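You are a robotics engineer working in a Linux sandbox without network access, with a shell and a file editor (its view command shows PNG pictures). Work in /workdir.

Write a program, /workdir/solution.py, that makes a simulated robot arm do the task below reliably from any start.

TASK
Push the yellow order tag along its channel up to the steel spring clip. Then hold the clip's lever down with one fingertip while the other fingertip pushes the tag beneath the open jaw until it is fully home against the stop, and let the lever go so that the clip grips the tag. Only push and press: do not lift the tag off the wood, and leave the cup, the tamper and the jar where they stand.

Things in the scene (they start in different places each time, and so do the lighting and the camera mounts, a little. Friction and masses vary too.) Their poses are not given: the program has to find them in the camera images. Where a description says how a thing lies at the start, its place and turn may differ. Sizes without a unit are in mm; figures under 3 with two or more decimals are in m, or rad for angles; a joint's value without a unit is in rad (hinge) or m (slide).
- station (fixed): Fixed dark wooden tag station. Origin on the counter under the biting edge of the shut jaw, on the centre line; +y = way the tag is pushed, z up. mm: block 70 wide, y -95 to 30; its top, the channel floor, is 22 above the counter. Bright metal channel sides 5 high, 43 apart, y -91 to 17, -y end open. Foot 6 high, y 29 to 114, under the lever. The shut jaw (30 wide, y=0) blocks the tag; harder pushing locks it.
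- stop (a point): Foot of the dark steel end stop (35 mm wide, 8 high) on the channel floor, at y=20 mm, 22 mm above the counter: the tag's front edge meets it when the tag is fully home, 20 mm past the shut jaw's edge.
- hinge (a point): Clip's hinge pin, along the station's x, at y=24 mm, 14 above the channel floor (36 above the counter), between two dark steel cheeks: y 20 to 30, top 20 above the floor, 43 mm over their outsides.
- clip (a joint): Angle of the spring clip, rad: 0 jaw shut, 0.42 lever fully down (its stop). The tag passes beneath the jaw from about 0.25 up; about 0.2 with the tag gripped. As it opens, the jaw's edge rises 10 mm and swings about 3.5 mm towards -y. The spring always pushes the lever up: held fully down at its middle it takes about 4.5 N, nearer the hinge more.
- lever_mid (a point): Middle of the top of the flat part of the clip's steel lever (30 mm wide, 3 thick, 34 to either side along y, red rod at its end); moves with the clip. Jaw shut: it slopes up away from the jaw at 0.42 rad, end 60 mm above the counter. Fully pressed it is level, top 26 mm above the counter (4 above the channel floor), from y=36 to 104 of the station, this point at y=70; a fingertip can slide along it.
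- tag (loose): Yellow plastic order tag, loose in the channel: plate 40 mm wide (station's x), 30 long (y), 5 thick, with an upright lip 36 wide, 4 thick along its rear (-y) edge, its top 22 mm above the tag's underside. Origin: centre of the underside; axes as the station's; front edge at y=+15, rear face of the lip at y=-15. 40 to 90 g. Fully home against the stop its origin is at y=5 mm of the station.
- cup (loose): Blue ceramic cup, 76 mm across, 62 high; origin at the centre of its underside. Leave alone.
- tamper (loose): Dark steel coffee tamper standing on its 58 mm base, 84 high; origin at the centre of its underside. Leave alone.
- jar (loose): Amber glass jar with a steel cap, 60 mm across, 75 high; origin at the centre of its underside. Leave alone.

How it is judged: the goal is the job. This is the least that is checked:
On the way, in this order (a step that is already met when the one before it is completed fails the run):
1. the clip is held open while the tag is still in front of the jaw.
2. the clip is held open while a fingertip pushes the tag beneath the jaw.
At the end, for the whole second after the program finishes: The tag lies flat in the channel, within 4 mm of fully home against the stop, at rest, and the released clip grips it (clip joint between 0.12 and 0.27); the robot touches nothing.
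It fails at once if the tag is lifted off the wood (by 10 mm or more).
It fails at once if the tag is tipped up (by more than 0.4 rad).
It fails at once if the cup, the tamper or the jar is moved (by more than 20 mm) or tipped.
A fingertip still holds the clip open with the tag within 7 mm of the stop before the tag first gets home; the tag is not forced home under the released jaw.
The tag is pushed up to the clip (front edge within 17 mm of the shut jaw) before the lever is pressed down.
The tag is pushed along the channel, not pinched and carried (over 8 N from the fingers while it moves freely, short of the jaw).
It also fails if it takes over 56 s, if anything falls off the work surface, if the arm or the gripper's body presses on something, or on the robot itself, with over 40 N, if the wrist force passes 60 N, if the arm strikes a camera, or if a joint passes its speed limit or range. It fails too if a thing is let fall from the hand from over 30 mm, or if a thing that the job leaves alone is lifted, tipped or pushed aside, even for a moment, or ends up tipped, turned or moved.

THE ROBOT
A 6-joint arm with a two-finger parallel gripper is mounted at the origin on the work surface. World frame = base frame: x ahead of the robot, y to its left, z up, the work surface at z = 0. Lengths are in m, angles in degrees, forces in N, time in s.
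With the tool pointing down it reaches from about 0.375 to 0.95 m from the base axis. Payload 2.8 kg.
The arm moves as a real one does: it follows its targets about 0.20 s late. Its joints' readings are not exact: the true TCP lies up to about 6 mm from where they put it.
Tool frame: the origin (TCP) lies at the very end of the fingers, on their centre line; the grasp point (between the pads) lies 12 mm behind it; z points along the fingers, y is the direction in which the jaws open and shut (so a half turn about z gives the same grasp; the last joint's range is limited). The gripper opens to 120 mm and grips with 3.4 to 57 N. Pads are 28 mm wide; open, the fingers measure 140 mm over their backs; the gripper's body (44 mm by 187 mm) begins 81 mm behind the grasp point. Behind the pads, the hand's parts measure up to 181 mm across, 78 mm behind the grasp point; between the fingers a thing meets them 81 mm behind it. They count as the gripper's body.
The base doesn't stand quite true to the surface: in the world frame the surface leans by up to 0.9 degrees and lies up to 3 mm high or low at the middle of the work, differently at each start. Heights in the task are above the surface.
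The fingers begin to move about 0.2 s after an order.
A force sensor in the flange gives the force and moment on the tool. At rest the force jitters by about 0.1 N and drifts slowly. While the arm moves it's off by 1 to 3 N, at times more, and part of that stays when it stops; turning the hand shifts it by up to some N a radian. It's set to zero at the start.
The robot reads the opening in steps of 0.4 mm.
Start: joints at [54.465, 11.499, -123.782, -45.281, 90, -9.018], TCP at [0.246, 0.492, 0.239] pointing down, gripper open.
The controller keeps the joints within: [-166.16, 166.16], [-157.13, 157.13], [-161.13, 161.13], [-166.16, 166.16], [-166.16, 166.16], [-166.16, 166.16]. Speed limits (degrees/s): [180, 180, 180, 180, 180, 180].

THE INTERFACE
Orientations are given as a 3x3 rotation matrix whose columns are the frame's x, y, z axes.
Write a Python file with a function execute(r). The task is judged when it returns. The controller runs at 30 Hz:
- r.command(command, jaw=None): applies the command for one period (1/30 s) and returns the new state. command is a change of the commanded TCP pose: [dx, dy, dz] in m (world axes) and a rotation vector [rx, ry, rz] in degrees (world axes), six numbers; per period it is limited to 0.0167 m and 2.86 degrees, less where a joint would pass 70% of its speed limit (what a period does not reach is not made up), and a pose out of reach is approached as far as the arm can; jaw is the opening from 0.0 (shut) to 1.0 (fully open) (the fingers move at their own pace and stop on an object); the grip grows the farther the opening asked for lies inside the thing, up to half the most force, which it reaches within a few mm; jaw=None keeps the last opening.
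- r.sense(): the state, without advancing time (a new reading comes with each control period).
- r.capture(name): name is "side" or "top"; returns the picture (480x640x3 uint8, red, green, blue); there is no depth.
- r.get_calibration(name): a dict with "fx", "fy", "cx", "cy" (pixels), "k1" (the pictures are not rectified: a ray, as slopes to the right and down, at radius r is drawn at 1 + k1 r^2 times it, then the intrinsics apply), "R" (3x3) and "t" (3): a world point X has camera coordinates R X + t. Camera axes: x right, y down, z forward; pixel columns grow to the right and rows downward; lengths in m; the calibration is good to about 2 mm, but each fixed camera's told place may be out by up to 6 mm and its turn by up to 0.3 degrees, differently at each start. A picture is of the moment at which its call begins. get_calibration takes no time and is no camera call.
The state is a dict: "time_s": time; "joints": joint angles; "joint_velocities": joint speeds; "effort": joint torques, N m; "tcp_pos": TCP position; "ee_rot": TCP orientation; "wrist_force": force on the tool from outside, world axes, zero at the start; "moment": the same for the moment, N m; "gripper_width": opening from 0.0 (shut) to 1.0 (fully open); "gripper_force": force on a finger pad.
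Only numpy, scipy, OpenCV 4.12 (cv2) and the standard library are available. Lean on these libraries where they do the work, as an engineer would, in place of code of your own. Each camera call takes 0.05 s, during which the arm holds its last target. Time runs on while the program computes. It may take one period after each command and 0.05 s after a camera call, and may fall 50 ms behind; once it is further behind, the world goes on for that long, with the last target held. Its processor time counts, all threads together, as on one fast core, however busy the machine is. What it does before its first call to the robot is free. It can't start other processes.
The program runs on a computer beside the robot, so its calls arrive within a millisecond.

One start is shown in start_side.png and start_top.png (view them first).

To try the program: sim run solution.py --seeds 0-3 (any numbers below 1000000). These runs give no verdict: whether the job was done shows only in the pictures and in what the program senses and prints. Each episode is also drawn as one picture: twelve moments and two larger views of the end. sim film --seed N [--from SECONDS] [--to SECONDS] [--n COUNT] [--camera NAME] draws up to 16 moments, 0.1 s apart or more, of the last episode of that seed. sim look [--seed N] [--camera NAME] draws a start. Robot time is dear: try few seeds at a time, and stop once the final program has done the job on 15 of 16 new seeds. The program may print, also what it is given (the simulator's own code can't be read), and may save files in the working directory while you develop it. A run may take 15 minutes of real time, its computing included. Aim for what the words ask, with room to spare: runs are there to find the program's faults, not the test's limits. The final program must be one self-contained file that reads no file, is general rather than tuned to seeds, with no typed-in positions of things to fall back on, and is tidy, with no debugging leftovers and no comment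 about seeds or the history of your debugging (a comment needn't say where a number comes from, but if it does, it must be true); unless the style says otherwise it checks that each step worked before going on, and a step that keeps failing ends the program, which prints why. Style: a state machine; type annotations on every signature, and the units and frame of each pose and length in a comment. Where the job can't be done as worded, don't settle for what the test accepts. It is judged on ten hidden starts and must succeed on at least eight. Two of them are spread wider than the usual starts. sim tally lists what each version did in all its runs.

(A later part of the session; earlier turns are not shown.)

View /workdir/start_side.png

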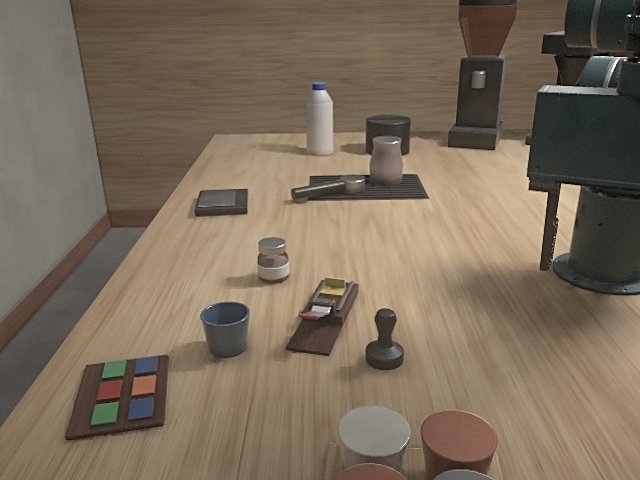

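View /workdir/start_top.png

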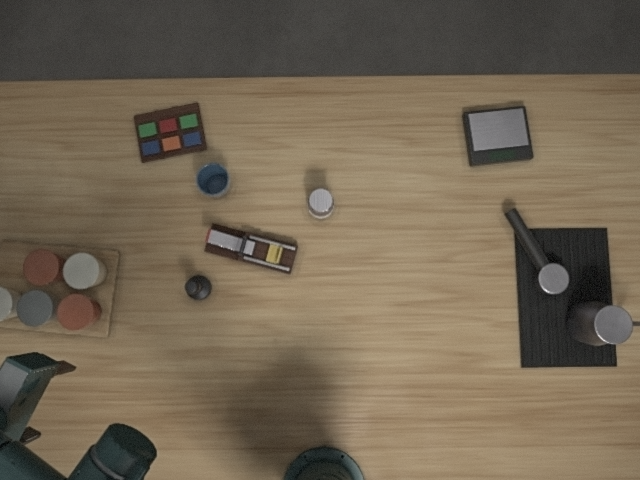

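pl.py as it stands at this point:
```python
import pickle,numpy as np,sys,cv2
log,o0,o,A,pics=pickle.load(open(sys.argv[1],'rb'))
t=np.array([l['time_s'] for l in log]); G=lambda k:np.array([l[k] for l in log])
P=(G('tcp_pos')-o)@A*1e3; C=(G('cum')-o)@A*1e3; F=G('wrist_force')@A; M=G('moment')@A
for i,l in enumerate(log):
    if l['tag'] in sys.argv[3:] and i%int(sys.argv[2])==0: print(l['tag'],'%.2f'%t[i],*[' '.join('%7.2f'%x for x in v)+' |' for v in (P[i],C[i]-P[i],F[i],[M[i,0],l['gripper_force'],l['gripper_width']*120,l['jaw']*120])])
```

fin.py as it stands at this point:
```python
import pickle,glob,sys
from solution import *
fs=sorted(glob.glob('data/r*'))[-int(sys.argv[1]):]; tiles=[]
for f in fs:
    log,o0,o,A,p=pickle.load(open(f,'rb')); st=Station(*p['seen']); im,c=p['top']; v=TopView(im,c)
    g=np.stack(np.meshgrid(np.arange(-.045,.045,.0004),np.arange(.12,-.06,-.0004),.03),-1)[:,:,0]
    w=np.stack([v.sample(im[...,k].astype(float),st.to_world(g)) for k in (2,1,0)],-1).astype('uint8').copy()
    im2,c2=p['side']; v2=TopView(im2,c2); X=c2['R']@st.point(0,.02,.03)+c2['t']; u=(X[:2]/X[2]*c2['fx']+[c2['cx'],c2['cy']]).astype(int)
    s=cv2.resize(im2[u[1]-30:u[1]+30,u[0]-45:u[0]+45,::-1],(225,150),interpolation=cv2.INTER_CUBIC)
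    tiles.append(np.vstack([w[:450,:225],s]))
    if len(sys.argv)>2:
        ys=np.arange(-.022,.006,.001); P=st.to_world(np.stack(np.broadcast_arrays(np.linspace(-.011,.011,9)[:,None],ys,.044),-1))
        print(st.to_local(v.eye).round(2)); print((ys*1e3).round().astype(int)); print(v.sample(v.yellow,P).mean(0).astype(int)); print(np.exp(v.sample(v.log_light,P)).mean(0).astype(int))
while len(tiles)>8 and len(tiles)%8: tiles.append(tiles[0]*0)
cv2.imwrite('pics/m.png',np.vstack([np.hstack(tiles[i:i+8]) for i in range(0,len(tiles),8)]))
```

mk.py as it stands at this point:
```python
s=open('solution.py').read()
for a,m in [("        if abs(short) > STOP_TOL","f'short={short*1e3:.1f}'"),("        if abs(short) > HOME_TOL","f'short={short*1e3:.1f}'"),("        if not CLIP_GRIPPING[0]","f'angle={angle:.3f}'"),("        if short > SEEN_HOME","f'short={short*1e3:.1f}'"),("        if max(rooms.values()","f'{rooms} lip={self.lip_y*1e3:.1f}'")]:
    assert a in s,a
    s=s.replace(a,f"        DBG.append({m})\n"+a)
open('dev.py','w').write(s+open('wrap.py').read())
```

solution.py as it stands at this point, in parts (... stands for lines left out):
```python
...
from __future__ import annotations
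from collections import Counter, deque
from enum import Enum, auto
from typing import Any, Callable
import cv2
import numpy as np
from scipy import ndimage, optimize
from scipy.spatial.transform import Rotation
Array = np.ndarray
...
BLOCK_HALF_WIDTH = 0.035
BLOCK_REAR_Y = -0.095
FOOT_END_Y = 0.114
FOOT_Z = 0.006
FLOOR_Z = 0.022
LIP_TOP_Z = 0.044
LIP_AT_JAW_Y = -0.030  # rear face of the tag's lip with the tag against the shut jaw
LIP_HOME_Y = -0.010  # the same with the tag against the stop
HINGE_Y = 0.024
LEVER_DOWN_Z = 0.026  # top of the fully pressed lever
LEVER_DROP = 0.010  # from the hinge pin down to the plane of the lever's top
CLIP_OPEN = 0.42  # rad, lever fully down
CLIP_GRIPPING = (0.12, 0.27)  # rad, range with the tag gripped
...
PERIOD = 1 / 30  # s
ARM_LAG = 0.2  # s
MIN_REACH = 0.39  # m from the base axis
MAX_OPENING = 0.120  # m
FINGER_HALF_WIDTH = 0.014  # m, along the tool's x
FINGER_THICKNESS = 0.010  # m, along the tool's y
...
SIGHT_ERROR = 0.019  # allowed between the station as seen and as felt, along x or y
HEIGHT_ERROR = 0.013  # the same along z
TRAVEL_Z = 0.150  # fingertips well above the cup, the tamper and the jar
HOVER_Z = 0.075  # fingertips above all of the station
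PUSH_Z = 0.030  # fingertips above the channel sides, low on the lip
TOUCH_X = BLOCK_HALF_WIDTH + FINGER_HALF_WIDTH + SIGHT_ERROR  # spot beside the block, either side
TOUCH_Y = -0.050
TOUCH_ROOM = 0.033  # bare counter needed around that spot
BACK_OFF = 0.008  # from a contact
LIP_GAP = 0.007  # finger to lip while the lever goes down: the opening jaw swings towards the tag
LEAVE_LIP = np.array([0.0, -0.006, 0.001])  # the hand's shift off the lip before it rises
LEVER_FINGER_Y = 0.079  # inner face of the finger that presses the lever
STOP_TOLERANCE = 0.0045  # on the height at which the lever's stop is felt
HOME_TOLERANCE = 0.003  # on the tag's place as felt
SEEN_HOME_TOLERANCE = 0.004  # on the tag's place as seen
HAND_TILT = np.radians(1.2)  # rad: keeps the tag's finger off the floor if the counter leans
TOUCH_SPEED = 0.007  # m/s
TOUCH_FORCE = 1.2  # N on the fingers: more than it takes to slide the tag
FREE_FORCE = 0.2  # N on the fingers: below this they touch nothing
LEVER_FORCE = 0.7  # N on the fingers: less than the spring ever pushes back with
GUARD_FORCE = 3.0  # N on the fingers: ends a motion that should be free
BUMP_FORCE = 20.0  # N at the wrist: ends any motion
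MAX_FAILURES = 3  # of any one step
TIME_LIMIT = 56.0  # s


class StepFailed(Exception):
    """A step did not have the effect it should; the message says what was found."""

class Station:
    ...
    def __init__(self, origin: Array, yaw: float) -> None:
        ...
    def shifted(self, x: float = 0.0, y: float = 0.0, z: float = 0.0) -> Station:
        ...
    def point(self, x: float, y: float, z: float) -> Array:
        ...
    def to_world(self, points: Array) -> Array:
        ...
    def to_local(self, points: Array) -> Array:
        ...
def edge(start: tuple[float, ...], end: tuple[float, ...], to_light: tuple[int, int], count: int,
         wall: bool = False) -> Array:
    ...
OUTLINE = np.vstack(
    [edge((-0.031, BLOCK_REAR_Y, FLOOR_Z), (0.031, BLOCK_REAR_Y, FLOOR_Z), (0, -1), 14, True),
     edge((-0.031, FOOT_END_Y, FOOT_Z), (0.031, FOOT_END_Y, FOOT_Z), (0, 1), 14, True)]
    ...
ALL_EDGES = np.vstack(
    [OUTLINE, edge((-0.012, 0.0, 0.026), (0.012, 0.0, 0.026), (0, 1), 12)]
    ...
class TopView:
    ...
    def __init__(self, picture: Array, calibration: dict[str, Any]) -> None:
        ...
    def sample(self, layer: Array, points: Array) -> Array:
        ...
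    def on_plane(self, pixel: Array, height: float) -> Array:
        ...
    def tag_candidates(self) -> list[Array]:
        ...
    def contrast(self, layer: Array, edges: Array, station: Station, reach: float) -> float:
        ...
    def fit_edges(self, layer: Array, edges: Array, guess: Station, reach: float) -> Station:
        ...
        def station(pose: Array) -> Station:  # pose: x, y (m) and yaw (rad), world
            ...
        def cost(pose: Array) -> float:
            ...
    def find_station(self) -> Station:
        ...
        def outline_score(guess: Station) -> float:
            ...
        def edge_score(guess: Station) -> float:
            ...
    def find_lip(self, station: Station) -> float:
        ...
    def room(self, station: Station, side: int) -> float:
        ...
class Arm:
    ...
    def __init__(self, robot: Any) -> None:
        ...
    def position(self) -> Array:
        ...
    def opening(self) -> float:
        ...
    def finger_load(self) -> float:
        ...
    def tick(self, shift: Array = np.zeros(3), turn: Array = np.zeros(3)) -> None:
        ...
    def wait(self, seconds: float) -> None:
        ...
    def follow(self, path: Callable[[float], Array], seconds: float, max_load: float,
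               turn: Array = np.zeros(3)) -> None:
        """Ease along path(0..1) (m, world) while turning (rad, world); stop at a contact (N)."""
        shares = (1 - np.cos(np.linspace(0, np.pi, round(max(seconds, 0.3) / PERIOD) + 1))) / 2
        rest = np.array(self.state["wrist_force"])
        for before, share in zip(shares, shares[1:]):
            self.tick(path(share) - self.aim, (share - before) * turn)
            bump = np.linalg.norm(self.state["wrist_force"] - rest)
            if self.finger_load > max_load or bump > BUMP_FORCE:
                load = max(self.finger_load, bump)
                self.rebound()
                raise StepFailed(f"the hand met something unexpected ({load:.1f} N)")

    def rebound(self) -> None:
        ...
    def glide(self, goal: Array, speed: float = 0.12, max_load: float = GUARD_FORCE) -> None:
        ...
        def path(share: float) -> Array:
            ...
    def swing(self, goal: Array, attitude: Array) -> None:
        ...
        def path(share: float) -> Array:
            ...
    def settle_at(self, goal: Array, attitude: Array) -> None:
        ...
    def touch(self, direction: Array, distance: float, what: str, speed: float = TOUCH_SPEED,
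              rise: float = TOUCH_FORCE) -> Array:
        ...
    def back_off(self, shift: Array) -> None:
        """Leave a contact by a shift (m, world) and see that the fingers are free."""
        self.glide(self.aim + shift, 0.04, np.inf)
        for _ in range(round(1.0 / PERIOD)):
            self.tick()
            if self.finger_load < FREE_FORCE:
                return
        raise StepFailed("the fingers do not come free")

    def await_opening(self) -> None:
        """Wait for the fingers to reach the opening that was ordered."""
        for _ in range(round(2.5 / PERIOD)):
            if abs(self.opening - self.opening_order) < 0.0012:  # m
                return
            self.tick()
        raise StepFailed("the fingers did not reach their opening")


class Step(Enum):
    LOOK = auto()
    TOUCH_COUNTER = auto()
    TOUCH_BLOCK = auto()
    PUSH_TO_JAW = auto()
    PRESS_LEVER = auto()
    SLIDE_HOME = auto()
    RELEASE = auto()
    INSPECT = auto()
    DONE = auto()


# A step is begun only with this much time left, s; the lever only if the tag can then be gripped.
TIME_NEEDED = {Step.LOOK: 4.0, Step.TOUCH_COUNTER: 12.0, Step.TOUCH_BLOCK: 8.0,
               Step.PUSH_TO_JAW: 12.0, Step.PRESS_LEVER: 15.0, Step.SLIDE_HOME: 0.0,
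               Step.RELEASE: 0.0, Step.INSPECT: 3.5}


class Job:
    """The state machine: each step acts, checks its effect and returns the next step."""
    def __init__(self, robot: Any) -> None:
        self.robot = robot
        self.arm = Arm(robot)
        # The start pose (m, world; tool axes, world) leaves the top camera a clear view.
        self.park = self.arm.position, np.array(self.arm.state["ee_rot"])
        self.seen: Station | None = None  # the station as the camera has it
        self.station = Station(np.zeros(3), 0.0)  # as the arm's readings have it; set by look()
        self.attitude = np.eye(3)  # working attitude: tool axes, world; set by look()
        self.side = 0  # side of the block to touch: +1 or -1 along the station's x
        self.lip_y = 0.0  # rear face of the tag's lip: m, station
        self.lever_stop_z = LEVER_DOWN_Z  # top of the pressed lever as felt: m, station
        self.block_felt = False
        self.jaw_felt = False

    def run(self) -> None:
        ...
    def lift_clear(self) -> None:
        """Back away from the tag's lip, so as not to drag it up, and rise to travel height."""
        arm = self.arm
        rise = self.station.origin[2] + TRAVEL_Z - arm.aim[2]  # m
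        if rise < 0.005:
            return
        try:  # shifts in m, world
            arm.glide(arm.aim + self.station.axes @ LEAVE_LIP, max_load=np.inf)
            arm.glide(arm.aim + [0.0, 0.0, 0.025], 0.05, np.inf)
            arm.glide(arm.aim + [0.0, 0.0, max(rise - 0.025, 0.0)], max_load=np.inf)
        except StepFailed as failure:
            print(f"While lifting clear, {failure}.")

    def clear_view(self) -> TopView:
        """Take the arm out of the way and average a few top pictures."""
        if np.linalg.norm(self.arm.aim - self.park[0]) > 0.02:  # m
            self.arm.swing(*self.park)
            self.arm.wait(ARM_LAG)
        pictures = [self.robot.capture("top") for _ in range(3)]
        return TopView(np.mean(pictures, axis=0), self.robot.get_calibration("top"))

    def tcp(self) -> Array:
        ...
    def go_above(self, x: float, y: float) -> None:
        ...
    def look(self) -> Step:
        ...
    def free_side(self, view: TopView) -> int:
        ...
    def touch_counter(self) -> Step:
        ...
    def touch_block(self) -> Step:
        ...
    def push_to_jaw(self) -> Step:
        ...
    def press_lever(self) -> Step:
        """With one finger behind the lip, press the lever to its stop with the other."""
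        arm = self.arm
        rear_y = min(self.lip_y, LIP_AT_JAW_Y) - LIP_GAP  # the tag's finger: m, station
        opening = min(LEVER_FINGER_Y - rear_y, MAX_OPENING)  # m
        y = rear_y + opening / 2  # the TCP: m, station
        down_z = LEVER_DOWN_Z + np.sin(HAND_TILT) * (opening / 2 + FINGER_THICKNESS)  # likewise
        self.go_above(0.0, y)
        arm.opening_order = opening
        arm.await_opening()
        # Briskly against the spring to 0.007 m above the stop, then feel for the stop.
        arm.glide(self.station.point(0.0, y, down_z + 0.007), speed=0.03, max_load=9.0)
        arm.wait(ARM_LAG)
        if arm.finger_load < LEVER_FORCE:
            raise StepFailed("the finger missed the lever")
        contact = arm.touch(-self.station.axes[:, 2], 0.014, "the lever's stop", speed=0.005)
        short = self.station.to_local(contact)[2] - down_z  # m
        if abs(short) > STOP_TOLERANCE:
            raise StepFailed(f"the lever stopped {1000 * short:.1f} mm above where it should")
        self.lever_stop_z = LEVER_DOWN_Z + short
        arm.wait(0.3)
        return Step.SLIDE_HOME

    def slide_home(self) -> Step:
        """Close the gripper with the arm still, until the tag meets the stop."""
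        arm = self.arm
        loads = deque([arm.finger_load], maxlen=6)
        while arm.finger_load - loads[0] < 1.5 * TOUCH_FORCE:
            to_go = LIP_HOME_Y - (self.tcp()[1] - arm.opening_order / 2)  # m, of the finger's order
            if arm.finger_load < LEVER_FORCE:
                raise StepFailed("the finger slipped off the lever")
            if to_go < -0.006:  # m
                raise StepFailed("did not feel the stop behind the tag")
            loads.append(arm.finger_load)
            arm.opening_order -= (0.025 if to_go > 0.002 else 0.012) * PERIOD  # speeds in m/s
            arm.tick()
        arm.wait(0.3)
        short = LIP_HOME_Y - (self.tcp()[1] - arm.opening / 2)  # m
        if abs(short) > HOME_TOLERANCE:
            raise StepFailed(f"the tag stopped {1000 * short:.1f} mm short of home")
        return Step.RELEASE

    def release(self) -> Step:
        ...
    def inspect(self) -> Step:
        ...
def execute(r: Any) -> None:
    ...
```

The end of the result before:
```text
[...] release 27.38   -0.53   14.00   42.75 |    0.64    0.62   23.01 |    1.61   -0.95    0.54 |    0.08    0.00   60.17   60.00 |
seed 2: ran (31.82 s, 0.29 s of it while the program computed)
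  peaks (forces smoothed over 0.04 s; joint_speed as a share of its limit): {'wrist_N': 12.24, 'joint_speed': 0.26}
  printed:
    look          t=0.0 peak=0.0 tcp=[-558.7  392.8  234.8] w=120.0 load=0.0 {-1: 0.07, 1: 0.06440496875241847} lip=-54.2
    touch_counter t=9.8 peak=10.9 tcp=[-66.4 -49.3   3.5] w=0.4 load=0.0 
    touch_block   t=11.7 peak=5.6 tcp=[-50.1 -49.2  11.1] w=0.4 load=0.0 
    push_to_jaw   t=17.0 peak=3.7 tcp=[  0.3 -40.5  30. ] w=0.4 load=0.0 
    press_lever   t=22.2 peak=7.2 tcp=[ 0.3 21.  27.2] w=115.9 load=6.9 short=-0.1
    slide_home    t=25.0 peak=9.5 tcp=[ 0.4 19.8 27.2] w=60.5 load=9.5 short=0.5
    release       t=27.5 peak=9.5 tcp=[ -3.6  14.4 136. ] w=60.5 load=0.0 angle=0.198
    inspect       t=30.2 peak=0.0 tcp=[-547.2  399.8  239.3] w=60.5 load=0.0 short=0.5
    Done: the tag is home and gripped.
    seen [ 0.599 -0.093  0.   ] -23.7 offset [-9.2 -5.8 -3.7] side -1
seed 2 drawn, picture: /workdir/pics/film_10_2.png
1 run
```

```bash
cd /workdir; sim run solution.py --seeds 100-107
```

```text
seed 100: ran (32.04 s, 0.28 s of it while the program computed)
  peaks (forces smoothed over 0.04 s; joint_speed as a share of its limit): {'wrist_N': 12.12, 'joint_speed': 0.24}
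  printed:
    Done: the tag is home and gripped.
seed 101: ran (31.91 s, 0.28 s of it while the program computed)
  peaks (forces smoothed over 0.04 s; joint_speed as a share of its limit): {'wrist_N': 12.68, 'joint_speed': 0.23}
  printed:
    Done: the tag is home and gripped.
seed 102: ran (33.41 s, 0.28 s of it while the program computed)
  peaks (forces smoothed over 0.04 s; joint_speed as a share of its limit): {'wrist_N': 9.36, 'joint_speed': 0.29}
  printed:
    Done: the tag is home and gripped.
seed 103: ran (49.63 s, 0.28 s of it while the program computed)
  peaks (forces smoothed over 0.04 s; joint_speed as a share of its limit): {'wrist_N': 26.16, 'joint_speed': 0.28}
  printed:
    SLIDE_HOME failed: the tag stopped 20.5 mm short of home.
    While lifting clear, the hand met something unexpected (20.3 N).
    SLIDE_HOME failed: the tag stopped 20.1 mm short of home.
    SLIDE_HOME failed: the tag stopped 20.1 mm short of home.
    While lifting clear, the hand met something unexpected (21.4 N).
    Stopped: SLIDE_HOME keeps failing.
seed 104: ran (31.14 s, 0.28 s of it while the program computed)
  peaks (forces smoothed over 0.04 s; joint_speed as a share of its limit): {'wrist_N': 11.06, 'joint_speed': 0.26}
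  printed:
    Done: the tag is home and gripped.
seed 105: ran (29.07 s, 0.28 s of it while the program computed)
  peaks (forces smoothed over 0.04 s; joint_speed as a share of its limit): {'wrist_N': 11.06, 'joint_speed': 0.27}
  printed:
    Done: the tag is home and gripped.
seed 106: ran (34.15 s, 0.28 s of it while the program computed)
  peaks (forces smoothed over 0.04 s; joint_speed as a share of its limit): {'wrist_N': 11.45, 'joint_speed': 0.29}
  printed:
    Done: the tag is home and gripped.
seed 107: ran (33.27 s, 0.34 s of it while the program computed)
  peaks (forces smoothed over 0.04 s; joint_speed as a share of its limit): {'wrist_N': 11.6, 'joint_speed': 0.28}
  printed:
    Done: the tag is home and gripped.
seed 100 drawn, picture: /workdir/pics/film_18_100.png
seed 101 drawn, picture: /workdir/pics/film_18_101.png
seed 102 drawn, picture: /workdir/pics/film_18_102.png
seed 103 drawn, picture: /workdir/pics/film_18_103.png
seed 104 drawn, picture: /workdir/pics/film_18_104.png
seed 105 drawn, picture: /workdir/pics/film_18_105.png
seed 106 drawn, picture: /workdir/pics/film_18_106.png
seed 107 drawn, picture: /workdir/pics/film_18_107.png
8 run
```

```bash
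cd /workdir; sed 's/^MAX_FAILURES = 3/MAX_FAILURES = 1/' dev.py > dev1.py; sim run dev1.py --seeds 103; python3 pl.py $(ls data/r*|tail -1) 2 press_lever slide_home | tail -75; python3 fin.py 1
```

View /workdir/pics/film_18_103.png

```text
seed 103: ran (25.73 s, 0.28 s of it while the program computed)
  peaks (forces smoothed over 0.04 s; joint_speed as a share of its limit): {'wrist_N': 25.13, 'joint_speed': 0.28}
  printed:
    look          t=0.0 peak=0.0 tcp=[-24.5 664.4 234.5] w=120.0 load=0.0 {-1: 0.07, 1: 0.07} lip=-72.7
    touch_counter t=9.4 peak=8.6 tcp=[-66.6 -52.5   4.1] w=0.4 load=0.0 
    touch_block   t=11.5 peak=4.4 tcp=[-49.2 -50.7  11.2] w=0.4 load=0.0 
    push_to_jaw   t=17.4 peak=2.4 tcp=[  0.7 -40.7  30.5] w=0.4 load=0.0 
    press_lever   t=22.8 peak=8.8 tcp=[ 0.4 19.7 27.1] w=115.9 load=8.4 short=-0.2
    slide_home    t=23.4 peak=14.9 tcp=[ 0.6 23.5 25.9] w=108.0 load=14.9 short=20.5
    SLIDE_HOME failed: the tag stopped 20.5 mm short of home.
    While lifting clear, the hand met something unexpected (20.3 N).
    Stopped: SLIDE_HOME keeps failing.
    seen [ 0.5   -0.124  0.   ] 20.7 offset [-8.  -8.1 -4.9] side -1
seed 103 drawn, picture: /workdir/pics/film_19_103.png
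1 run
press_lever 19.27    0.48   20.41   75.42 |   -0.48    0.59   -1.89 |   -0.91   -0.46    0.42 |   -0.01    0.00  115.86  116.00 |
press_lever 19.33    0.67   20.24   75.64 |   -0.67    0.76   -3.49 |   -1.17   -0.36    0.36 |    0.01    0.00  115.86  116.00 |
press_lever 19.40    1.06   19.90   76.09 |   -1.06    1.10   -5.73 |   -0.79   -0.37   -0.43 |    0.02    0.00  115.86  116.00 |
press_lever 19.47    1.62   19.28   76.62 |   -1.62    1.72   -8.41 |   -1.41   -0.52    0.23 |    0.03    0.00  115.86  116.00 |
press_lever 19.53    1.42   19.33   75.06 |   -1.42    1.67   -9.32 |   -1.70   -0.94    0.15 |   -0.01    0.00  115.86  116.00 |
press_lever 19.60    0.82   19.99   72.18 |   -0.82    1.01   -9.17 |   -1.13   -1.02    0.15 |    0.00    0.00  115.86  116.00 |
press_lever 19.67    0.32   20.37   69.22 |   -0.32    0.63   -9.13 |   -0.38   -0.56   -0.13 |    0.01    0.00  115.86  116.00 |
press_lever 19.73   -0.25   20.96   65.92 |    0.25    0.04   -8.88 |   -0.76   -0.57   -0.36 |    0.01    0.00  115.86  116.00 |
press_lever 19.80   -0.75   21.40   62.62 |    0.75   -0.40   -8.69 |   -0.86   -1.06    0.11 |   -0.04    0.00  115.86  116.00 |
press_lever 19.87   -1.28   21.92   59.22 |    1.28   -0.92   -8.37 |   -0.79   -0.81    0.57 |    0.01    0.00  115.86  116.00 |
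press_lever 19.93   -1.66   22.30   55.85 |    1.66   -1.30   -7.99 |   -1.04   -0.30   -0.34 |    0.04    0.00  115.86  116.00 |
press_lever 20.00   -1.04   21.82   53.16 |    1.04   -0.82   -8.14 |   -1.33    0.28    1.79 |    0.20    0.55  115.86  116.00 |
press_lever 20.07   -0.54   21.28   50.42 |    0.54   -0.28   -8.00 |   -1.11   -0.29    2.33 |    0.21    0.63  115.86  116.00 |
press_lever 20.13   -0.26   21.10   47.59 |    0.26   -0.10   -7.50 |   -1.55   -0.51    1.29 |    0.29    0.72  115.86  116.00 |
press_lever 20.20   -0.09   20.97   44.91 |    0.09    0.03   -6.79 |   -1.63    0.53    1.78 |    0.37    0.79  115.86  116.00 |
press_lever 20.27    0.00   20.91   42.41 |   -0.00    0.09   -5.88 |   -1.92    0.18    1.71 |    0.39    0.85  115.86  116.00 |
press_lever 20.33    0.11   20.88   40.24 |   -0.11    0.12   -4.87 |   -0.69    1.11    1.59 |    0.45    0.91  115.86  116.00 |
press_lever 20.40    0.16   20.81   38.40 |   -0.16    0.19   -3.74 |   -0.63    0.69    2.00 |    0.48    0.96  115.86  116.00 |
press_lever 20.47    0.19   20.72   36.97 |   -0.19    0.28   -2.54 |   -1.00    0.66    2.16 |    0.51    0.99  115.86  116.00 |
press_lever 20.53    0.22   20.68   35.93 |   -0.22    0.32   -1.51 |   -1.45    0.88    2.75 |    0.51    1.02  115.86  116.00 |
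press_lever 20.60    0.21   20.69   35.29 |   -0.21    0.31   -0.87 |   -1.67    1.16    2.41 |    0.53    1.02  115.86  116.00 |
press_lever 20.67    0.21   20.65   35.00 |   -0.21    0.35   -0.58 |   -1.29    1.34    2.38 |    0.55    1.03  115.86  116.00 |
press_lever 20.73    0.30   20.42   35.00 |   -0.30    0.58   -0.91 |   -1.38    0.84    2.62 |    0.51    1.01  115.86  116.00 |
press_lever 20.80    0.31   20.35   34.93 |   -0.31    0.65   -1.17 |   -1.40    1.77    2.82 |    0.53    1.05  115.86  116.00 |
press_lever 20.87    0.32   20.36   34.72 |   -0.32    0.64   -1.30 |   -1.52    1.17    2.61 |    0.53    1.06  115.86  116.00 |
press_lever 20.93    0.31   20.32   34.45 |   -0.31    0.68   -1.36 |   -1.69    1.37    2.36 |    0.53    1.07  115.86  116.00 |
press_lever 21.00    0.32   20.33   34.13 |   -0.32    0.67   -1.38 |   -1.56    1.12    2.86 |    0.51    1.09  115.86  116.00 |
press_lever 21.07    0.31   20.33   33.79 |   -0.31    0.67   -1.36 |   -1.66    1.37    2.65 |    0.51    1.10  115.86  116.00 |
press_lever 21.13    0.30   20.28   33.46 |   -0.30    0.72   -1.37 |   -1.99    1.05    2.94 |    0.50    1.12  115.86  116.00 |
press_lever 21.20    0.32   20.30   33.13 |   -0.32    0.70   -1.38 |   -1.49    0.75    2.53 |    0.49    1.14  115.86  116.00 |
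press_lever 21.27    0.32   20.27   32.80 |   -0.32    0.73   -1.38 |   -1.70    0.52    2.66 |    0.46    1.15  115.86  116.00 |
press_lever 21.33    0.31   20.27   32.45 |   -0.31    0.73   -1.36 |   -1.95    0.38    2.19 |    0.45    1.17  115.86  116.00 |
press_lever 21.40    0.31   20.24   32.14 |   -0.31    0.76   -1.38 |   -2.02   -0.06    1.96 |    0.43    1.19  115.86  116.00 |
press_lever 21.47    0.31   20.20   31.81 |   -0.31    0.80   -1.39 |   -2.06    0.14    2.38 |    0.43    1.21  115.86  116.00 |
press_lever 21.53    0.30   20.17   31.50 |   -0.30    0.83   -1.41 |   -1.51    0.28    1.91 |    0.43    1.23  115.86  116.00 |
press_lever 21.60    0.31   20.17   31.17 |   -0.31    0.83   -1.41 |   -2.11   -0.08    1.98 |    0.39    1.25  115.86  116.00 |
press_lever 21.67    0.31   20.13   30.86 |   -0.31    0.87   -1.44 |   -2.18   -0.20    2.23 |    0.36    1.27  115.86  116.00 |
press_lever 21.73    0.30   20.09   30.53 |   -0.30    0.91   -1.44 |   -2.22   -0.59    2.29 |    0.33    1.29  115.86  116.00 |
press_lever 21.80    0.30   20.06   30.21 |   -0.30    0.94   -1.45 |   -2.17   -0.42    3.02 |    0.30    1.32  115.86  116.00 |
press_lever 21.87    0.31   20.04   29.88 |   -0.31    0.96   -1.46 |   -2.71   -0.21    2.23 |    0.30    1.34  115.86  116.00 |
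press_lever 21.93    0.29   20.01   29.55 |   -0.29    0.99   -1.46 |   -2.49   -0.19    2.91 |    0.26    1.37  115.86  116.00 |
press_lever 22.00    0.31   19.96   29.25 |   -0.31    1.04   -1.49 |   -2.09   -0.39    2.96 |    0.23    1.39  115.86  116.00 |
press_lever 22.07    0.27   19.92   28.92 |   -0.27    1.08   -1.49 |   -2.15   -0.47    2.65 |    0.21    1.42  115.86  116.00 |
press_lever 22.13    0.29   19.90   28.60 |   -0.29    1.10   -1.51 |   -1.91   -0.77    3.34 |    0.16    1.44  115.86  116.00 |
press_lever 22.20    0.27   19.87   28.26 |   -0.27    1.13   -1.51 |   -2.00   -0.96    3.31 |    0.12    1.47  115.86  116.00 |
press_lever 22.27    0.30   19.80   27.98 |   -0.30    1.20   -1.56 |   -2.11   -1.00    3.27 |    0.10    1.50  115.86  116.00 |
press_lever 22.33    0.27   19.77   27.65 |   -0.27    1.23   -1.56 |   -2.10   -1.01    3.72 |    0.06    1.53  115.86  116.00 |
press_lever 22.40    0.30   19.72   27.35 |   -0.30    1.28   -1.59 |   -2.69   -1.27    4.49 |    0.09    2.02  115.86  116.00 |
press_lever 22.47    0.37   19.68   27.23 |   -0.37    1.32   -0.64 |   -3.76   -0.66    7.00 |    0.35    3.33  115.86  116.00 |
press_lever 22.53    0.36   19.69   27.09 |   -0.36    1.31   -0.50 |   -4.18   -0.69    8.79 |    0.53    4.39  115.86  116.00 |
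press_lever 22.60    0.37   19.67   27.13 |   -0.37    1.33   -0.54 |   -3.80   -0.10    8.42 |    0.51    4.17  115.86  116.00 |
press_lever 22.67    0.37   19.69   27.12 |   -0.37    1.31   -0.53 |   -4.16    0.12    8.54 |    0.53    4.16  115.86  116.00 |
press_lever 22.73    0.37   19.67   27.12 |   -0.37    1.33   -0.53 |   -3.70   -0.19    8.12 |    0.53    4.19  115.86  116.00 |
slide_home 22.80    0.38   19.67   27.13 |   -0.38    1.33   -0.54 |   -3.73   -0.24    8.56 |    0.52    4.17  115.86  115.17 |
slide_home 22.87    0.38   19.67   27.12 |   -0.38    1.33   -0.53 |   -4.32   -0.04    8.37 |    0.54    4.20  115.86  113.50 |
slide_home 22.93    0.36   19.67   27.12 |   -0.36    1.33   -0.53 |   -4.05   -0.32    8.59 |    0.53    4.18  115.86  111.83 |
slide_home 23.00    0.37   19.87   27.06 |   -0.37    1.13   -0.47 |   -4.01    0.48    8.99 |    0.68    4.33  115.49  110.17 |
slide_home 23.07    0.44   20.49   26.87 |   -0.44    0.51   -0.28 |   -3.76    2.47    9.34 |    1.23    4.80  114.37  108.50 |
slide_home 23.13    0.50   21.25   26.64 |   -0.50   -0.25   -0.05 |   -4.96    4.99    9.61 |    1.80    5.39  112.50  107.67 |
slide_home 23.20    0.53   22.00   26.40 |   -0.53   -1.00    0.19 |   -6.01    7.02   11.71 |    2.37    6.04  111.00  107.67 |
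slide_home 23.27    0.58   22.80   26.15 |   -0.58   -1.80    0.44 |   -7.61    9.94   12.98 |    3.00    6.80  109.51  107.67 |
slide_home 23.33    0.63   23.36   25.98 |   -0.63   -2.36    0.61 |   -8.89   11.35   14.33 |    3.42    7.30  108.39  107.67 |
slide_home 23.40    0.64   23.50   25.94 |   -0.64   -2.50    0.65 |   -9.16   11.68   14.71 |    3.53    7.44  108.01  107.67 |
slide_home 23.47    0.66   23.52   25.93 |   -0.66   -3.22    0.77 |   -8.93   11.84   14.56 |    3.56    7.45  108.01  107.67 |
slide_home 23.53    0.66   23.54   25.93 |   -0.66   -5.02    1.07 |   -9.10   11.43   14.66 |    3.56    7.44  107.64  107.67 |
slide_home 23.60    0.65   23.55   25.92 |   -0.65   -7.05    1.42 |   -9.08   11.94   14.50 |    3.56    7.46  107.64  107.67 |
slide_home 23.67    0.69   23.53   25.92 |   -0.69   -8.35    1.64 |   -8.47   11.53   14.10 |    3.56    7.32  107.64  107.67 |
slide_home 23.73    0.84   23.53   25.90 |   -0.84   -8.53    1.96 |   -8.26   11.96   14.71 |    3.59    7.42  107.64  107.67 |
slide_home 23.80    1.04   23.43   25.71 |   -1.04   -8.43    4.27 |  -10.06   13.35   17.35 |    4.00    8.77  107.64  107.67 |
slide_home 23.87    1.09   23.42   25.53 |   -1.09   -8.42    8.32 |  -10.44   13.24   19.56 |    4.07    9.82  107.64  107.67 |
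slide_home 23.93    0.94   23.49   25.68 |   -0.94   -8.49   13.10 |   -7.40   12.49   13.41 |    3.51    6.90  107.64  107.67 |
slide_home 24.00    1.13   20.15   28.36 |   -1.13   -5.15   15.60 |   -2.00    0.57    1.18 |    0.57    1.16  107.64  107.67 |
slide_home 24.07    1.47   19.07   32.44 |   -1.47   -4.07   16.02 |   -2.12    1.33    1.38 |    0.54    1.05  107.64  107.67 |
slide_home 24.13    2.12   17.09   37.85 |   -2.12   -2.09   13.66 |   -0.81    0.07    0.16 |    0.41    0.76  107.64  107.67 |
slide_home 24.20    2.96   14.45   44.07 |   -2.96    0.55    8.53 |   -0.35   -0.14   -0.28 |    0.03    0.00  107.64  107.67 |
```

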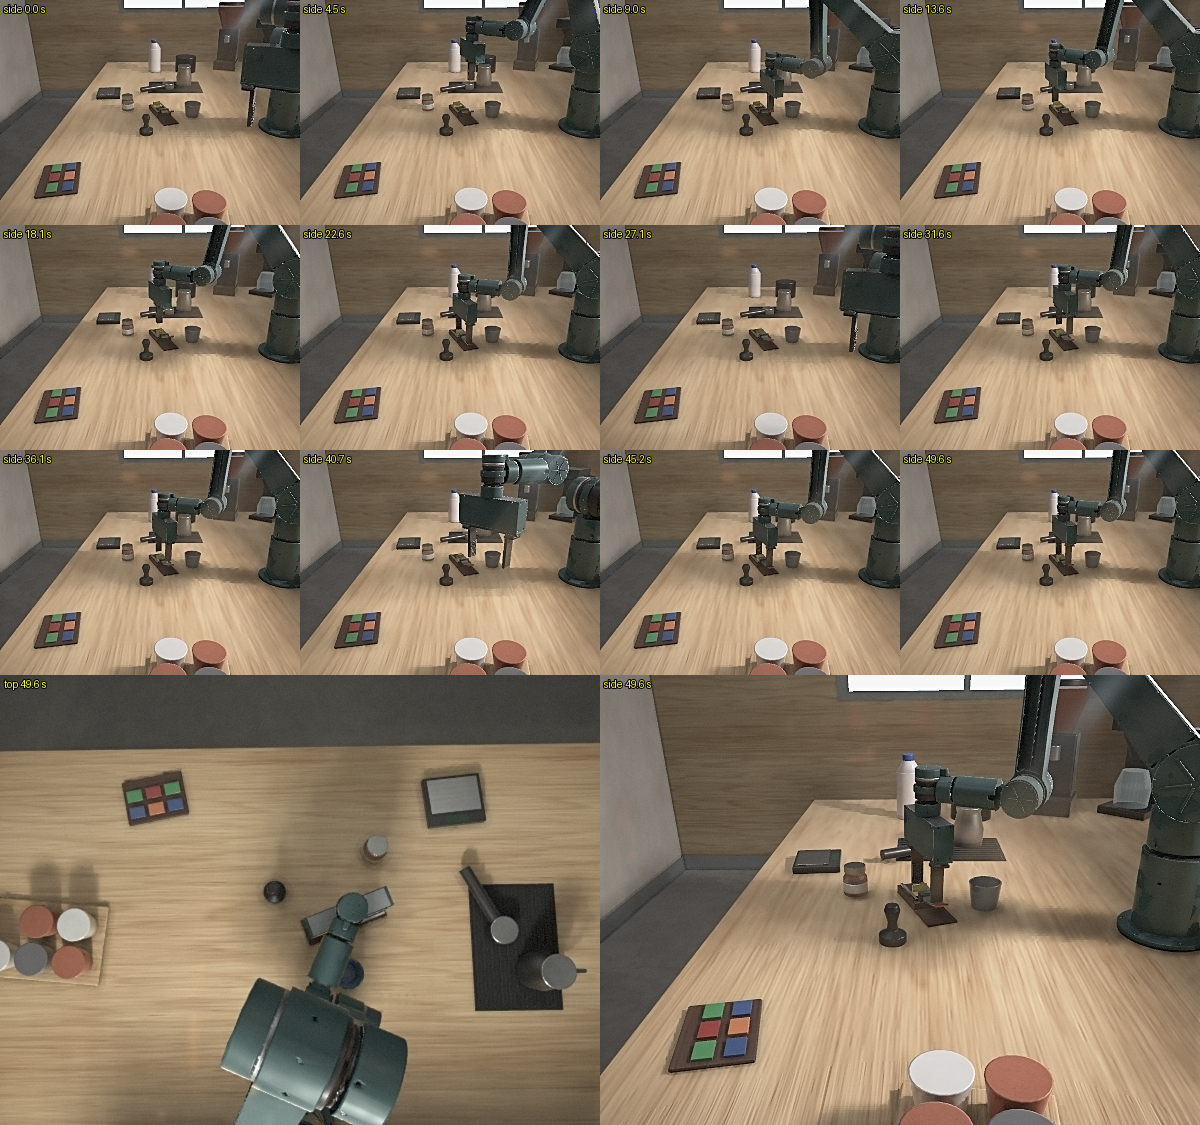

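```bash
cd /workdir; python3 - <<'E'
s=open('solution.py').read()
def rep(a,b):
    global s
    assert s.count(a)==1,a
    s=s.replace(a,b)
rep('''        arm.wait(0.3)
        return Step.SLIDE_HOME
''','''        # On the hard stop the finger would wedge instead of sliding, so hold the lever just off
        # it. That height is approached from above, which takes up the friction in the joints.
        hold_z = down_z + short + self.stop_gap  # the TCP: m, station
        for z in (hold_z + 0.003, hold_z):
            arm.glide(self.station.point(0.0, y, z), speed=0.01, max_load=np.inf)
            arm.wait(0.35)
        if arm.finger_load < LEVER_FORCE or self.tcp()[2] > hold_z + 0.002:  # m, station
            raise StepFailed("the lever is not held down")
        return Step.SLIDE_HOME
''')
rep('''        if abs(short) > HOME_TOLERANCE:
''','''        if abs(short) > HOME_TOLERANCE:
            self.stop_gap = 1.5 * STOP_GAP  # in case the finger wedged on the lever
''')
rep("        self.block_felt = False","        self.stop_gap = STOP_GAP  # m, along the station's z\n        self.block_felt = False")
rep("STOP_TOLERANCE = 0.0045","STOP_GAP = 0.0015  # the lever is held this far above its stop\nSTOP_TOLERANCE = 0.0045")
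rep('''        """Ease along path(0..1) (m, world) while turning (rad, world); stop at a contact (N)."""''','''        """Ease along path(0..1) (m, world) while turning (rad, world).

        A finger load over max_load (N) or a bump ends it, unless max_load is UNGUARDED.
        """''')
rep("if self.finger_load > max_load or bump > BUMP_FORCE:","if max_load != UNGUARDED and (self.finger_load > max_load or bump > BUMP_FORCE):")
a=s.index("        try:  # shifts in m"); b=s.index("    def clear_view")
s=s[:a]+'''        arm.glide(arm.aim + self.station.axes @ LEAVE_LIP, max_load=UNGUARDED)
        slow = min(rise, 0.025)  # m: lets the lever up gently
        arm.glide(arm.aim + [0.0, 0.0, slow], speed=0.04, max_load=UNGUARDED)
        arm.glide(arm.aim + [0.0, 0.0, rise - slow], max_load=UNGUARDED)

'''+s[b:]
s=s.replace("max_load=np.inf","max_load=UNGUARDED").replace("0.04, np.inf)","speed=0.04, max_load=UNGUARDED)")
rep("MAX_FAILURES = 3","UNGUARDED = np.inf  # load limit of the motions that leave a contact\nMAX_FAILURES = 3")
rep("BUMP_FORCE = 20.0  # N at the wrist: ends any motion","BUMP_FORCE = 20.0  # N at the wrist: likewise")
rep("Step.PRESS_LEVER: 15.0","Step.PRESS_LEVER: 16.0")
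open('solution.py','w').write(s)
E
python3 mk.py; sim run dev.py --seeds 103; python3 pl.py $(ls data/r*|tail -1) 3 press_lever slide_home release | tail -72|head -62;  sim run dev.py --seeds 0-1
```

```text
seed 103: ran (33.25 s, 0.28 s of it while the program computed)
  peaks (forces smoothed over 0.04 s; joint_speed as a share of its limit): {'wrist_N': 9.58, 'joint_speed': 0.28}
  printed:
    look          t=0.0 peak=0.0 tcp=[-24.5 664.4 234.5] w=120.0 load=0.0 {-1: 0.07, 1: 0.07} lip=-72.7
    touch_counter t=9.4 peak=8.6 tcp=[-66.6 -52.5   4.1] w=0.4 load=0.0 
    touch_block   t=11.5 peak=4.4 tcp=[-49.2 -50.7  11.2] w=0.4 load=0.0 
    push_to_jaw   t=17.4 peak=2.4 tcp=[  0.7 -40.7  30.5] w=0.4 load=0.0 
    press_lever   t=24.0 peak=8.8 tcp=[ 1.3 19.2 30.7] w=115.9 load=3.2 short=-0.2
    slide_home    t=26.7 peak=8.4 tcp=[-0.2 20.9 29.1] w=61.7 load=8.4 short=-0.0
    release       t=28.9 peak=8.6 tcp=[ -1.1  13.6 137.6] w=61.7 load=0.0 angle=0.194
    inspect       t=31.6 peak=0.0 tcp=[-15.1 669.7 239.1] w=61.7 load=0.0 short=-0.3
    Done: the tag is home and gripped.
    seen [ 0.5   -0.124  0.   ] 20.7 offset [-8.  -8.1 -4.9] side -1
seed 103 drawn, picture: /workdir/pics/film_20_103.png
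1 run
press_lever 21.77    0.30   20.09   30.36 |   -0.30    0.91   -1.43 |   -1.96   -0.73    2.64 |    0.30    1.31  115.86  116.00 |
press_lever 21.87    0.31   20.04   29.88 |   -0.31    0.96   -1.46 |   -2.71   -0.21    2.23 |    0.30    1.34  115.86  116.00 |
press_lever 21.97    0.30   19.97   29.41 |   -0.30    1.03   -1.49 |   -2.21   -0.24    2.80 |    0.25    1.38  115.86  116.00 |
press_lever 22.07    0.27   19.92   28.92 |   -0.27    1.08   -1.49 |   -2.15   -0.47    2.65 |    0.21    1.42  115.86  116.00 |
press_lever 22.17    0.28   19.86   28.44 |   -0.28    1.14   -1.52 |   -2.19   -0.63    2.88 |    0.14    1.46  115.86  116.00 |
press_lever 22.27    0.30   19.80   27.98 |   -0.30    1.20   -1.56 |   -2.11   -1.00    3.27 |    0.10    1.50  115.86  116.00 |
press_lever 22.37    0.28   19.74   27.50 |   -0.28    1.26   -1.58 |   -2.31   -0.91    3.05 |    0.05    1.55  115.86  116.00 |
press_lever 22.47    0.37   19.68   27.23 |   -0.37    1.32   -0.64 |   -3.76   -0.66    7.00 |    0.35    3.33  115.86  116.00 |
press_lever 22.57    0.37   19.66   27.13 |   -0.37    1.34   -0.10 |   -3.81   -0.39    8.37 |    0.53    4.10  115.86  116.00 |
press_lever 22.67    0.37   19.69   27.12 |   -0.37    1.31    1.07 |   -4.17    0.13    8.52 |    0.53    4.16  115.86  116.00 |
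press_lever 22.77    0.37   19.67   27.13 |   -0.37    1.33    2.55 |   -3.76   -0.16    8.32 |    0.54    4.21  115.86  116.00 |
press_lever 22.87    0.37   19.67   27.15 |   -0.37    1.33    3.86 |   -4.16   -0.09    7.62 |    0.49    3.91  115.86  116.00 |
press_lever 22.97    0.34   19.76   27.81 |   -0.34    1.24    3.91 |   -2.91   -0.09    3.18 |    0.29    1.37  115.86  116.00 |
press_lever 23.07    0.41   19.92   29.19 |   -0.41    1.08    2.58 |   -2.55    1.23    1.93 |    0.53    1.22  115.86  116.00 |
press_lever 23.17    1.07   19.51   30.92 |   -1.07    1.49    0.85 |   -2.71    1.44    1.22 |    0.53    1.17  115.86  116.00 |
press_lever 23.27    1.33   19.35   31.83 |   -1.33    1.65   -0.06 |   -2.56    1.32    1.51 |    0.52    1.15  115.86  116.00 |
press_lever 23.37    1.50   19.22   32.33 |   -1.50    1.78   -0.65 |   -2.80    0.86    1.92 |    0.50    1.14  115.86  116.00 |
press_lever 23.47    1.44   19.24   32.60 |   -1.44    1.76   -2.07 |   -1.54    0.04    1.74 |    0.30    1.21  115.86  116.00 |
press_lever 23.57    1.39   19.25   32.62 |   -1.39    1.75   -3.50 |   -0.69   -0.49    1.40 |    0.19    1.26  115.86  116.00 |
press_lever 23.67    1.39   19.25   32.59 |   -1.39    1.75   -3.82 |   -0.62   -0.76    1.76 |    0.19    1.29  115.86  116.00 |
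press_lever 23.77    1.33   19.27   32.20 |   -1.33    1.73   -3.43 |    0.36   -0.66    2.04 |   -0.00    1.41  115.86  116.00 |
press_lever 23.87    1.29   19.22   31.37 |   -1.29    1.78   -2.60 |    0.23   -2.20    2.96 |   -0.21    1.51  115.86  116.00 |
press_lever 23.97    1.25   19.19   30.74 |   -1.25    1.81   -1.98 |    0.69   -2.79    2.69 |   -0.38    1.60  115.86  116.00 |
slide_home 24.07    1.01   19.39   30.17 |   -1.01    1.61   -1.40 |    0.68   -2.98    3.00 |   -0.37    1.61  115.86  113.50 |
slide_home 24.17    0.93   19.43   29.85 |   -0.93    1.57   -1.08 |    1.24   -3.52    2.96 |   -0.41    1.63  115.86  111.00 |
slide_home 24.27    0.74   20.39   29.39 |   -0.74    0.61   -0.62 |    1.18   -1.98    2.74 |   -0.19    1.56  114.37  108.50 |
slide_home 24.37    0.68   21.52   28.90 |   -0.68   -0.52   -0.13 |    1.73   -0.37    2.69 |    0.21    1.42  111.75  106.00 |
slide_home 24.47    0.23   22.28   28.42 |   -0.23   -1.28    0.35 |    0.51    0.74    2.52 |    0.52    1.34  109.51  103.50 |
slide_home 24.57   -0.19   22.60   28.12 |    0.19   -1.60    0.64 |   -0.51    1.21    1.89 |    0.63    1.36  106.89  101.00 |
slide_home 24.67   -0.44   22.71   28.00 |    0.44   -1.71    0.77 |   -0.54    1.03    2.28 |    0.66    1.37  104.28   98.50 |
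slide_home 24.77   -0.58   22.73   27.94 |    0.58   -1.73    0.83 |   -0.65    1.53    2.29 |    0.68    1.37  102.03   96.00 |
slide_home 24.87   -0.59   22.75   27.95 |    0.59   -1.75    0.82 |   -1.32    1.53    2.26 |    0.69    1.34   99.42   93.50 |
slide_home 24.97   -0.50   22.67   28.08 |    0.50   -1.67    0.69 |   -1.20    1.49    2.86 |    0.71    1.36   96.80   91.00 |
slide_home 25.07   -0.45   22.63   28.12 |    0.45   -1.63    0.65 |   -1.19    1.72    2.83 |    0.71    1.38   94.19   88.50 |
slide_home 25.17   -0.41   22.62   28.16 |    0.41   -1.62    0.61 |   -1.07    1.73    2.82 |    0.72    1.41   91.94   86.00 |
slide_home 25.27   -0.40   22.60   28.18 |    0.40   -1.60    0.59 |   -1.06    1.94    3.03 |    0.72    1.43   89.33   83.50 |
slide_home 25.37   -0.35   22.59   28.22 |    0.35   -1.59    0.55 |   -0.97    1.90    2.93 |    0.74    1.47   86.71   81.00 |
slide_home 25.47   -0.36   22.59   28.22 |    0.36   -1.59    0.55 |   -1.15    1.89    2.86 |    0.74    1.50   84.47   78.50 |
slide_home 25.57   -0.33   22.59   28.23 |    0.33   -1.59    0.54 |   -0.90    2.32    3.28 |    0.76    1.54   81.85   76.00 |
slide_home 25.67   -0.32   22.61   28.23 |    0.32   -1.61    0.53 |   -1.00    2.55    3.34 |    0.78    1.58   79.24   73.50 |
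slide_home 25.77   -0.31   22.59   28.25 |    0.31   -1.59    0.52 |   -0.74    2.54    2.98 |    0.77    1.61   76.99   71.00 |
slide_home 25.87   -0.31   22.60   28.24 |    0.31   -1.60    0.53 |   -0.84    2.74    3.15 |    0.79    1.64   74.38   68.50 |
slide_home 25.97   -0.27   22.63   28.25 |    0.27   -1.63    0.52 |   -0.73    2.61    3.30 |    0.80    1.67   71.76   67.30 |
slide_home 26.07   -0.27   22.64   28.24 |    0.27   -1.64    0.53 |   -0.88    3.32    3.86 |    0.82    1.70   69.52   66.10 |
slide_home 26.17   -0.26   22.63   28.26 |    0.26   -1.63    0.51 |   -0.92    3.27    3.69 |    0.81    1.74   67.65   64.90 |
slide_home 26.27   -0.24   22.63   28.27 |    0.24   -1.63    0.50 |   -0.60    3.02    3.79 |    0.84    1.75   66.53   63.70 |
slide_home 26.37   -0.29   22.26   28.41 |    0.29   -1.26    0.35 |   -0.81    2.24    3.88 |    0.61    2.32   65.41   62.50 |
slide_home 26.47   -0.28   21.80   28.63 |    0.28   -0.80    0.14 |   -1.33    0.54    4.25 |    0.40    2.75   64.29   61.70 |
slide_home 26.57   -0.25   21.34   28.86 |    0.25   -0.34   -0.09 |   -1.39   -1.14    4.20 |    0.07    3.52   62.79   61.70 |
slide_home 26.67   -0.24   20.92   29.07 |    0.24    0.08   -0.31 |   -1.69   -1.34    4.22 |   -0.13    4.12   62.04   61.70 |
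release 26.77   -0.25   20.84   29.10 |    0.25    0.09   -0.32 |   -1.42   -1.82    3.87 |   -0.16    4.25   61.67   61.70 |
release 26.87   -0.23   20.83   29.12 |    0.23   -0.83   -0.18 |   -1.69   -1.88    3.75 |   -0.17    4.29   61.67   61.70 |
release 26.97   -0.23   20.82   29.13 |    0.23   -2.50    0.09 |   -1.88   -1.67    3.55 |   -0.16    4.28   61.67   61.70 |
release 27.07   -0.22   20.84   29.10 |    0.22   -4.34    0.42 |   -1.39   -1.37    3.62 |   -0.15    4.29   61.67   61.70 |
release 27.17   -0.15   20.79   29.04 |    0.15   -5.53    0.69 |   -1.42   -0.99    4.08 |   -0.07    4.15   61.67   61.70 |
release 27.27   -0.13   20.36   28.22 |    0.13   -5.36    1.55 |   -1.08    2.12    4.39 |    0.68    2.44   61.67   61.70 |
release 27.37   -0.14   20.27   27.72 |    0.14   -5.27    2.05 |    0.42    3.69    3.45 |    1.05    1.85   61.67   61.70 |
release 27.47   -0.23   18.72   27.77 |    0.23   -3.72    2.34 |   -1.40    4.03    3.72 |    1.01    1.90   61.67   61.70 |
release 27.57   -0.20   17.57   27.88 |    0.20   -2.57    3.22 |   -1.15    4.02    3.11 |    1.03    1.93   61.67   61.70 |
release 27.67   -0.32   16.26   28.92 |    0.32   -1.26    3.19 |   -2.05    3.45    3.41 |    0.92    1.81   61.67   61.70 |
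release 27.77   -0.23   15.20   30.57 |    0.23   -0.20    2.53 |   -1.65    2.35    3.08 |    0.80    1.68   61.67   61.70 |
release 27.87   -0.09   14.44   32.10 |    0.09    0.56    2.00 |   -1.53    2.06    3.10 |    0.71    1.55   61.67   61.70 |
seed 0: ran (30.73 s, 0.27 s of it while the program computed)
  peaks (forces smoothed over 0.04 s; joint_speed as a share of its limit): {'wrist_N': 11.03, 'joint_speed': 0.26}
  printed:
    look          t=0.0 peak=0.0 tcp=[-559.9  290.1  234.8] w=120.0 load=0.0 {-1: 0.07, 1: 0.056568542494923796} lip=-48.7
    touch_counter t=8.1 peak=9.9 tcp=[-66.9 -49.4   3.6] w=0.4 load=0.0 
    touch_block   t=10.3 peak=4.9 tcp=[-49.9 -50.4  11.6] w=0.4 load=0.0 
    push_to_jaw   t=15.2 peak=3.9 tcp=[  0.2 -40.4  29.5] w=0.4 load=0.0 
    press_lever   t=21.5 peak=7.0 tcp=[-0.  21.1 29.7] w=115.9 load=2.9 short=-0.7
    slide_home    t=24.2 peak=10.3 tcp=[ 0.  20.9 28.2] w=62.8 load=10.3 short=0.5
    release       t=26.6 peak=10.5 tcp=[ -4.1  12.8 134.8] w=62.4 load=0.0 angle=0.191
    inspect       t=29.1 peak=0.0 tcp=[-550.6  297.8  234.5] w=62.4 load=0.0 short=0.7
    Done: the tag is home and gripped.
    seen [ 0.604 -0.027  0.   ] -27.8 offset [-7.3 -6.7  0.5] side -1
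seed 1: ran (31.69 s, 0.29 s of it while the program computed)
  peaks (forces smoothed over 0.04 s; joint_speed as a share of its limit): {'wrist_N': 9.62, 'joint_speed': 0.28}
  printed:
    look          t=0.0 peak=0.0 tcp=[-18.  542.2 231.8] w=120.0 load=0.0 {-1: 0.07, 1: 0.07} lip=-63.0
    touch_counter t=8.2 peak=9.0 tcp=[-66.7 -51.8   4.2] w=0.4 load=0.0 
    touch_block   t=10.9 peak=3.7 tcp=[-49.3 -50.   11.6] w=0.4 load=0.0 
    push_to_jaw   t=16.2 peak=2.7 tcp=[ -0.6 -40.6  29.9] w=0.4 load=0.0 
    press_lever   t=22.7 peak=8.6 tcp=[ 1.1 20.2 29.5] w=115.9 load=3.0 short=-0.9
    slide_home    t=25.5 peak=8.2 tcp=[-1.3 20.2 27.9] w=60.9 load=8.2 short=0.2
    release       t=27.8 peak=8.4 tcp=[ -2.4  14.5 137.3] w=60.9 load=0.0 angle=0.191
    inspect       t=30.0 peak=0.0 tcp=[-12.7 547.8 230.6] w=60.9 load=0.0 short=-0.3
    Done: the tag is home and gripped.
    seen [0.494 0.007 0.   ] 25.7 offset [-4.3 -8.6  0.1] side -1
seed 0 drawn, picture: /workdir/pics/film_22_0.png
seed 1 drawn, picture: /workdir/pics/film_22_1.png
2 run
```

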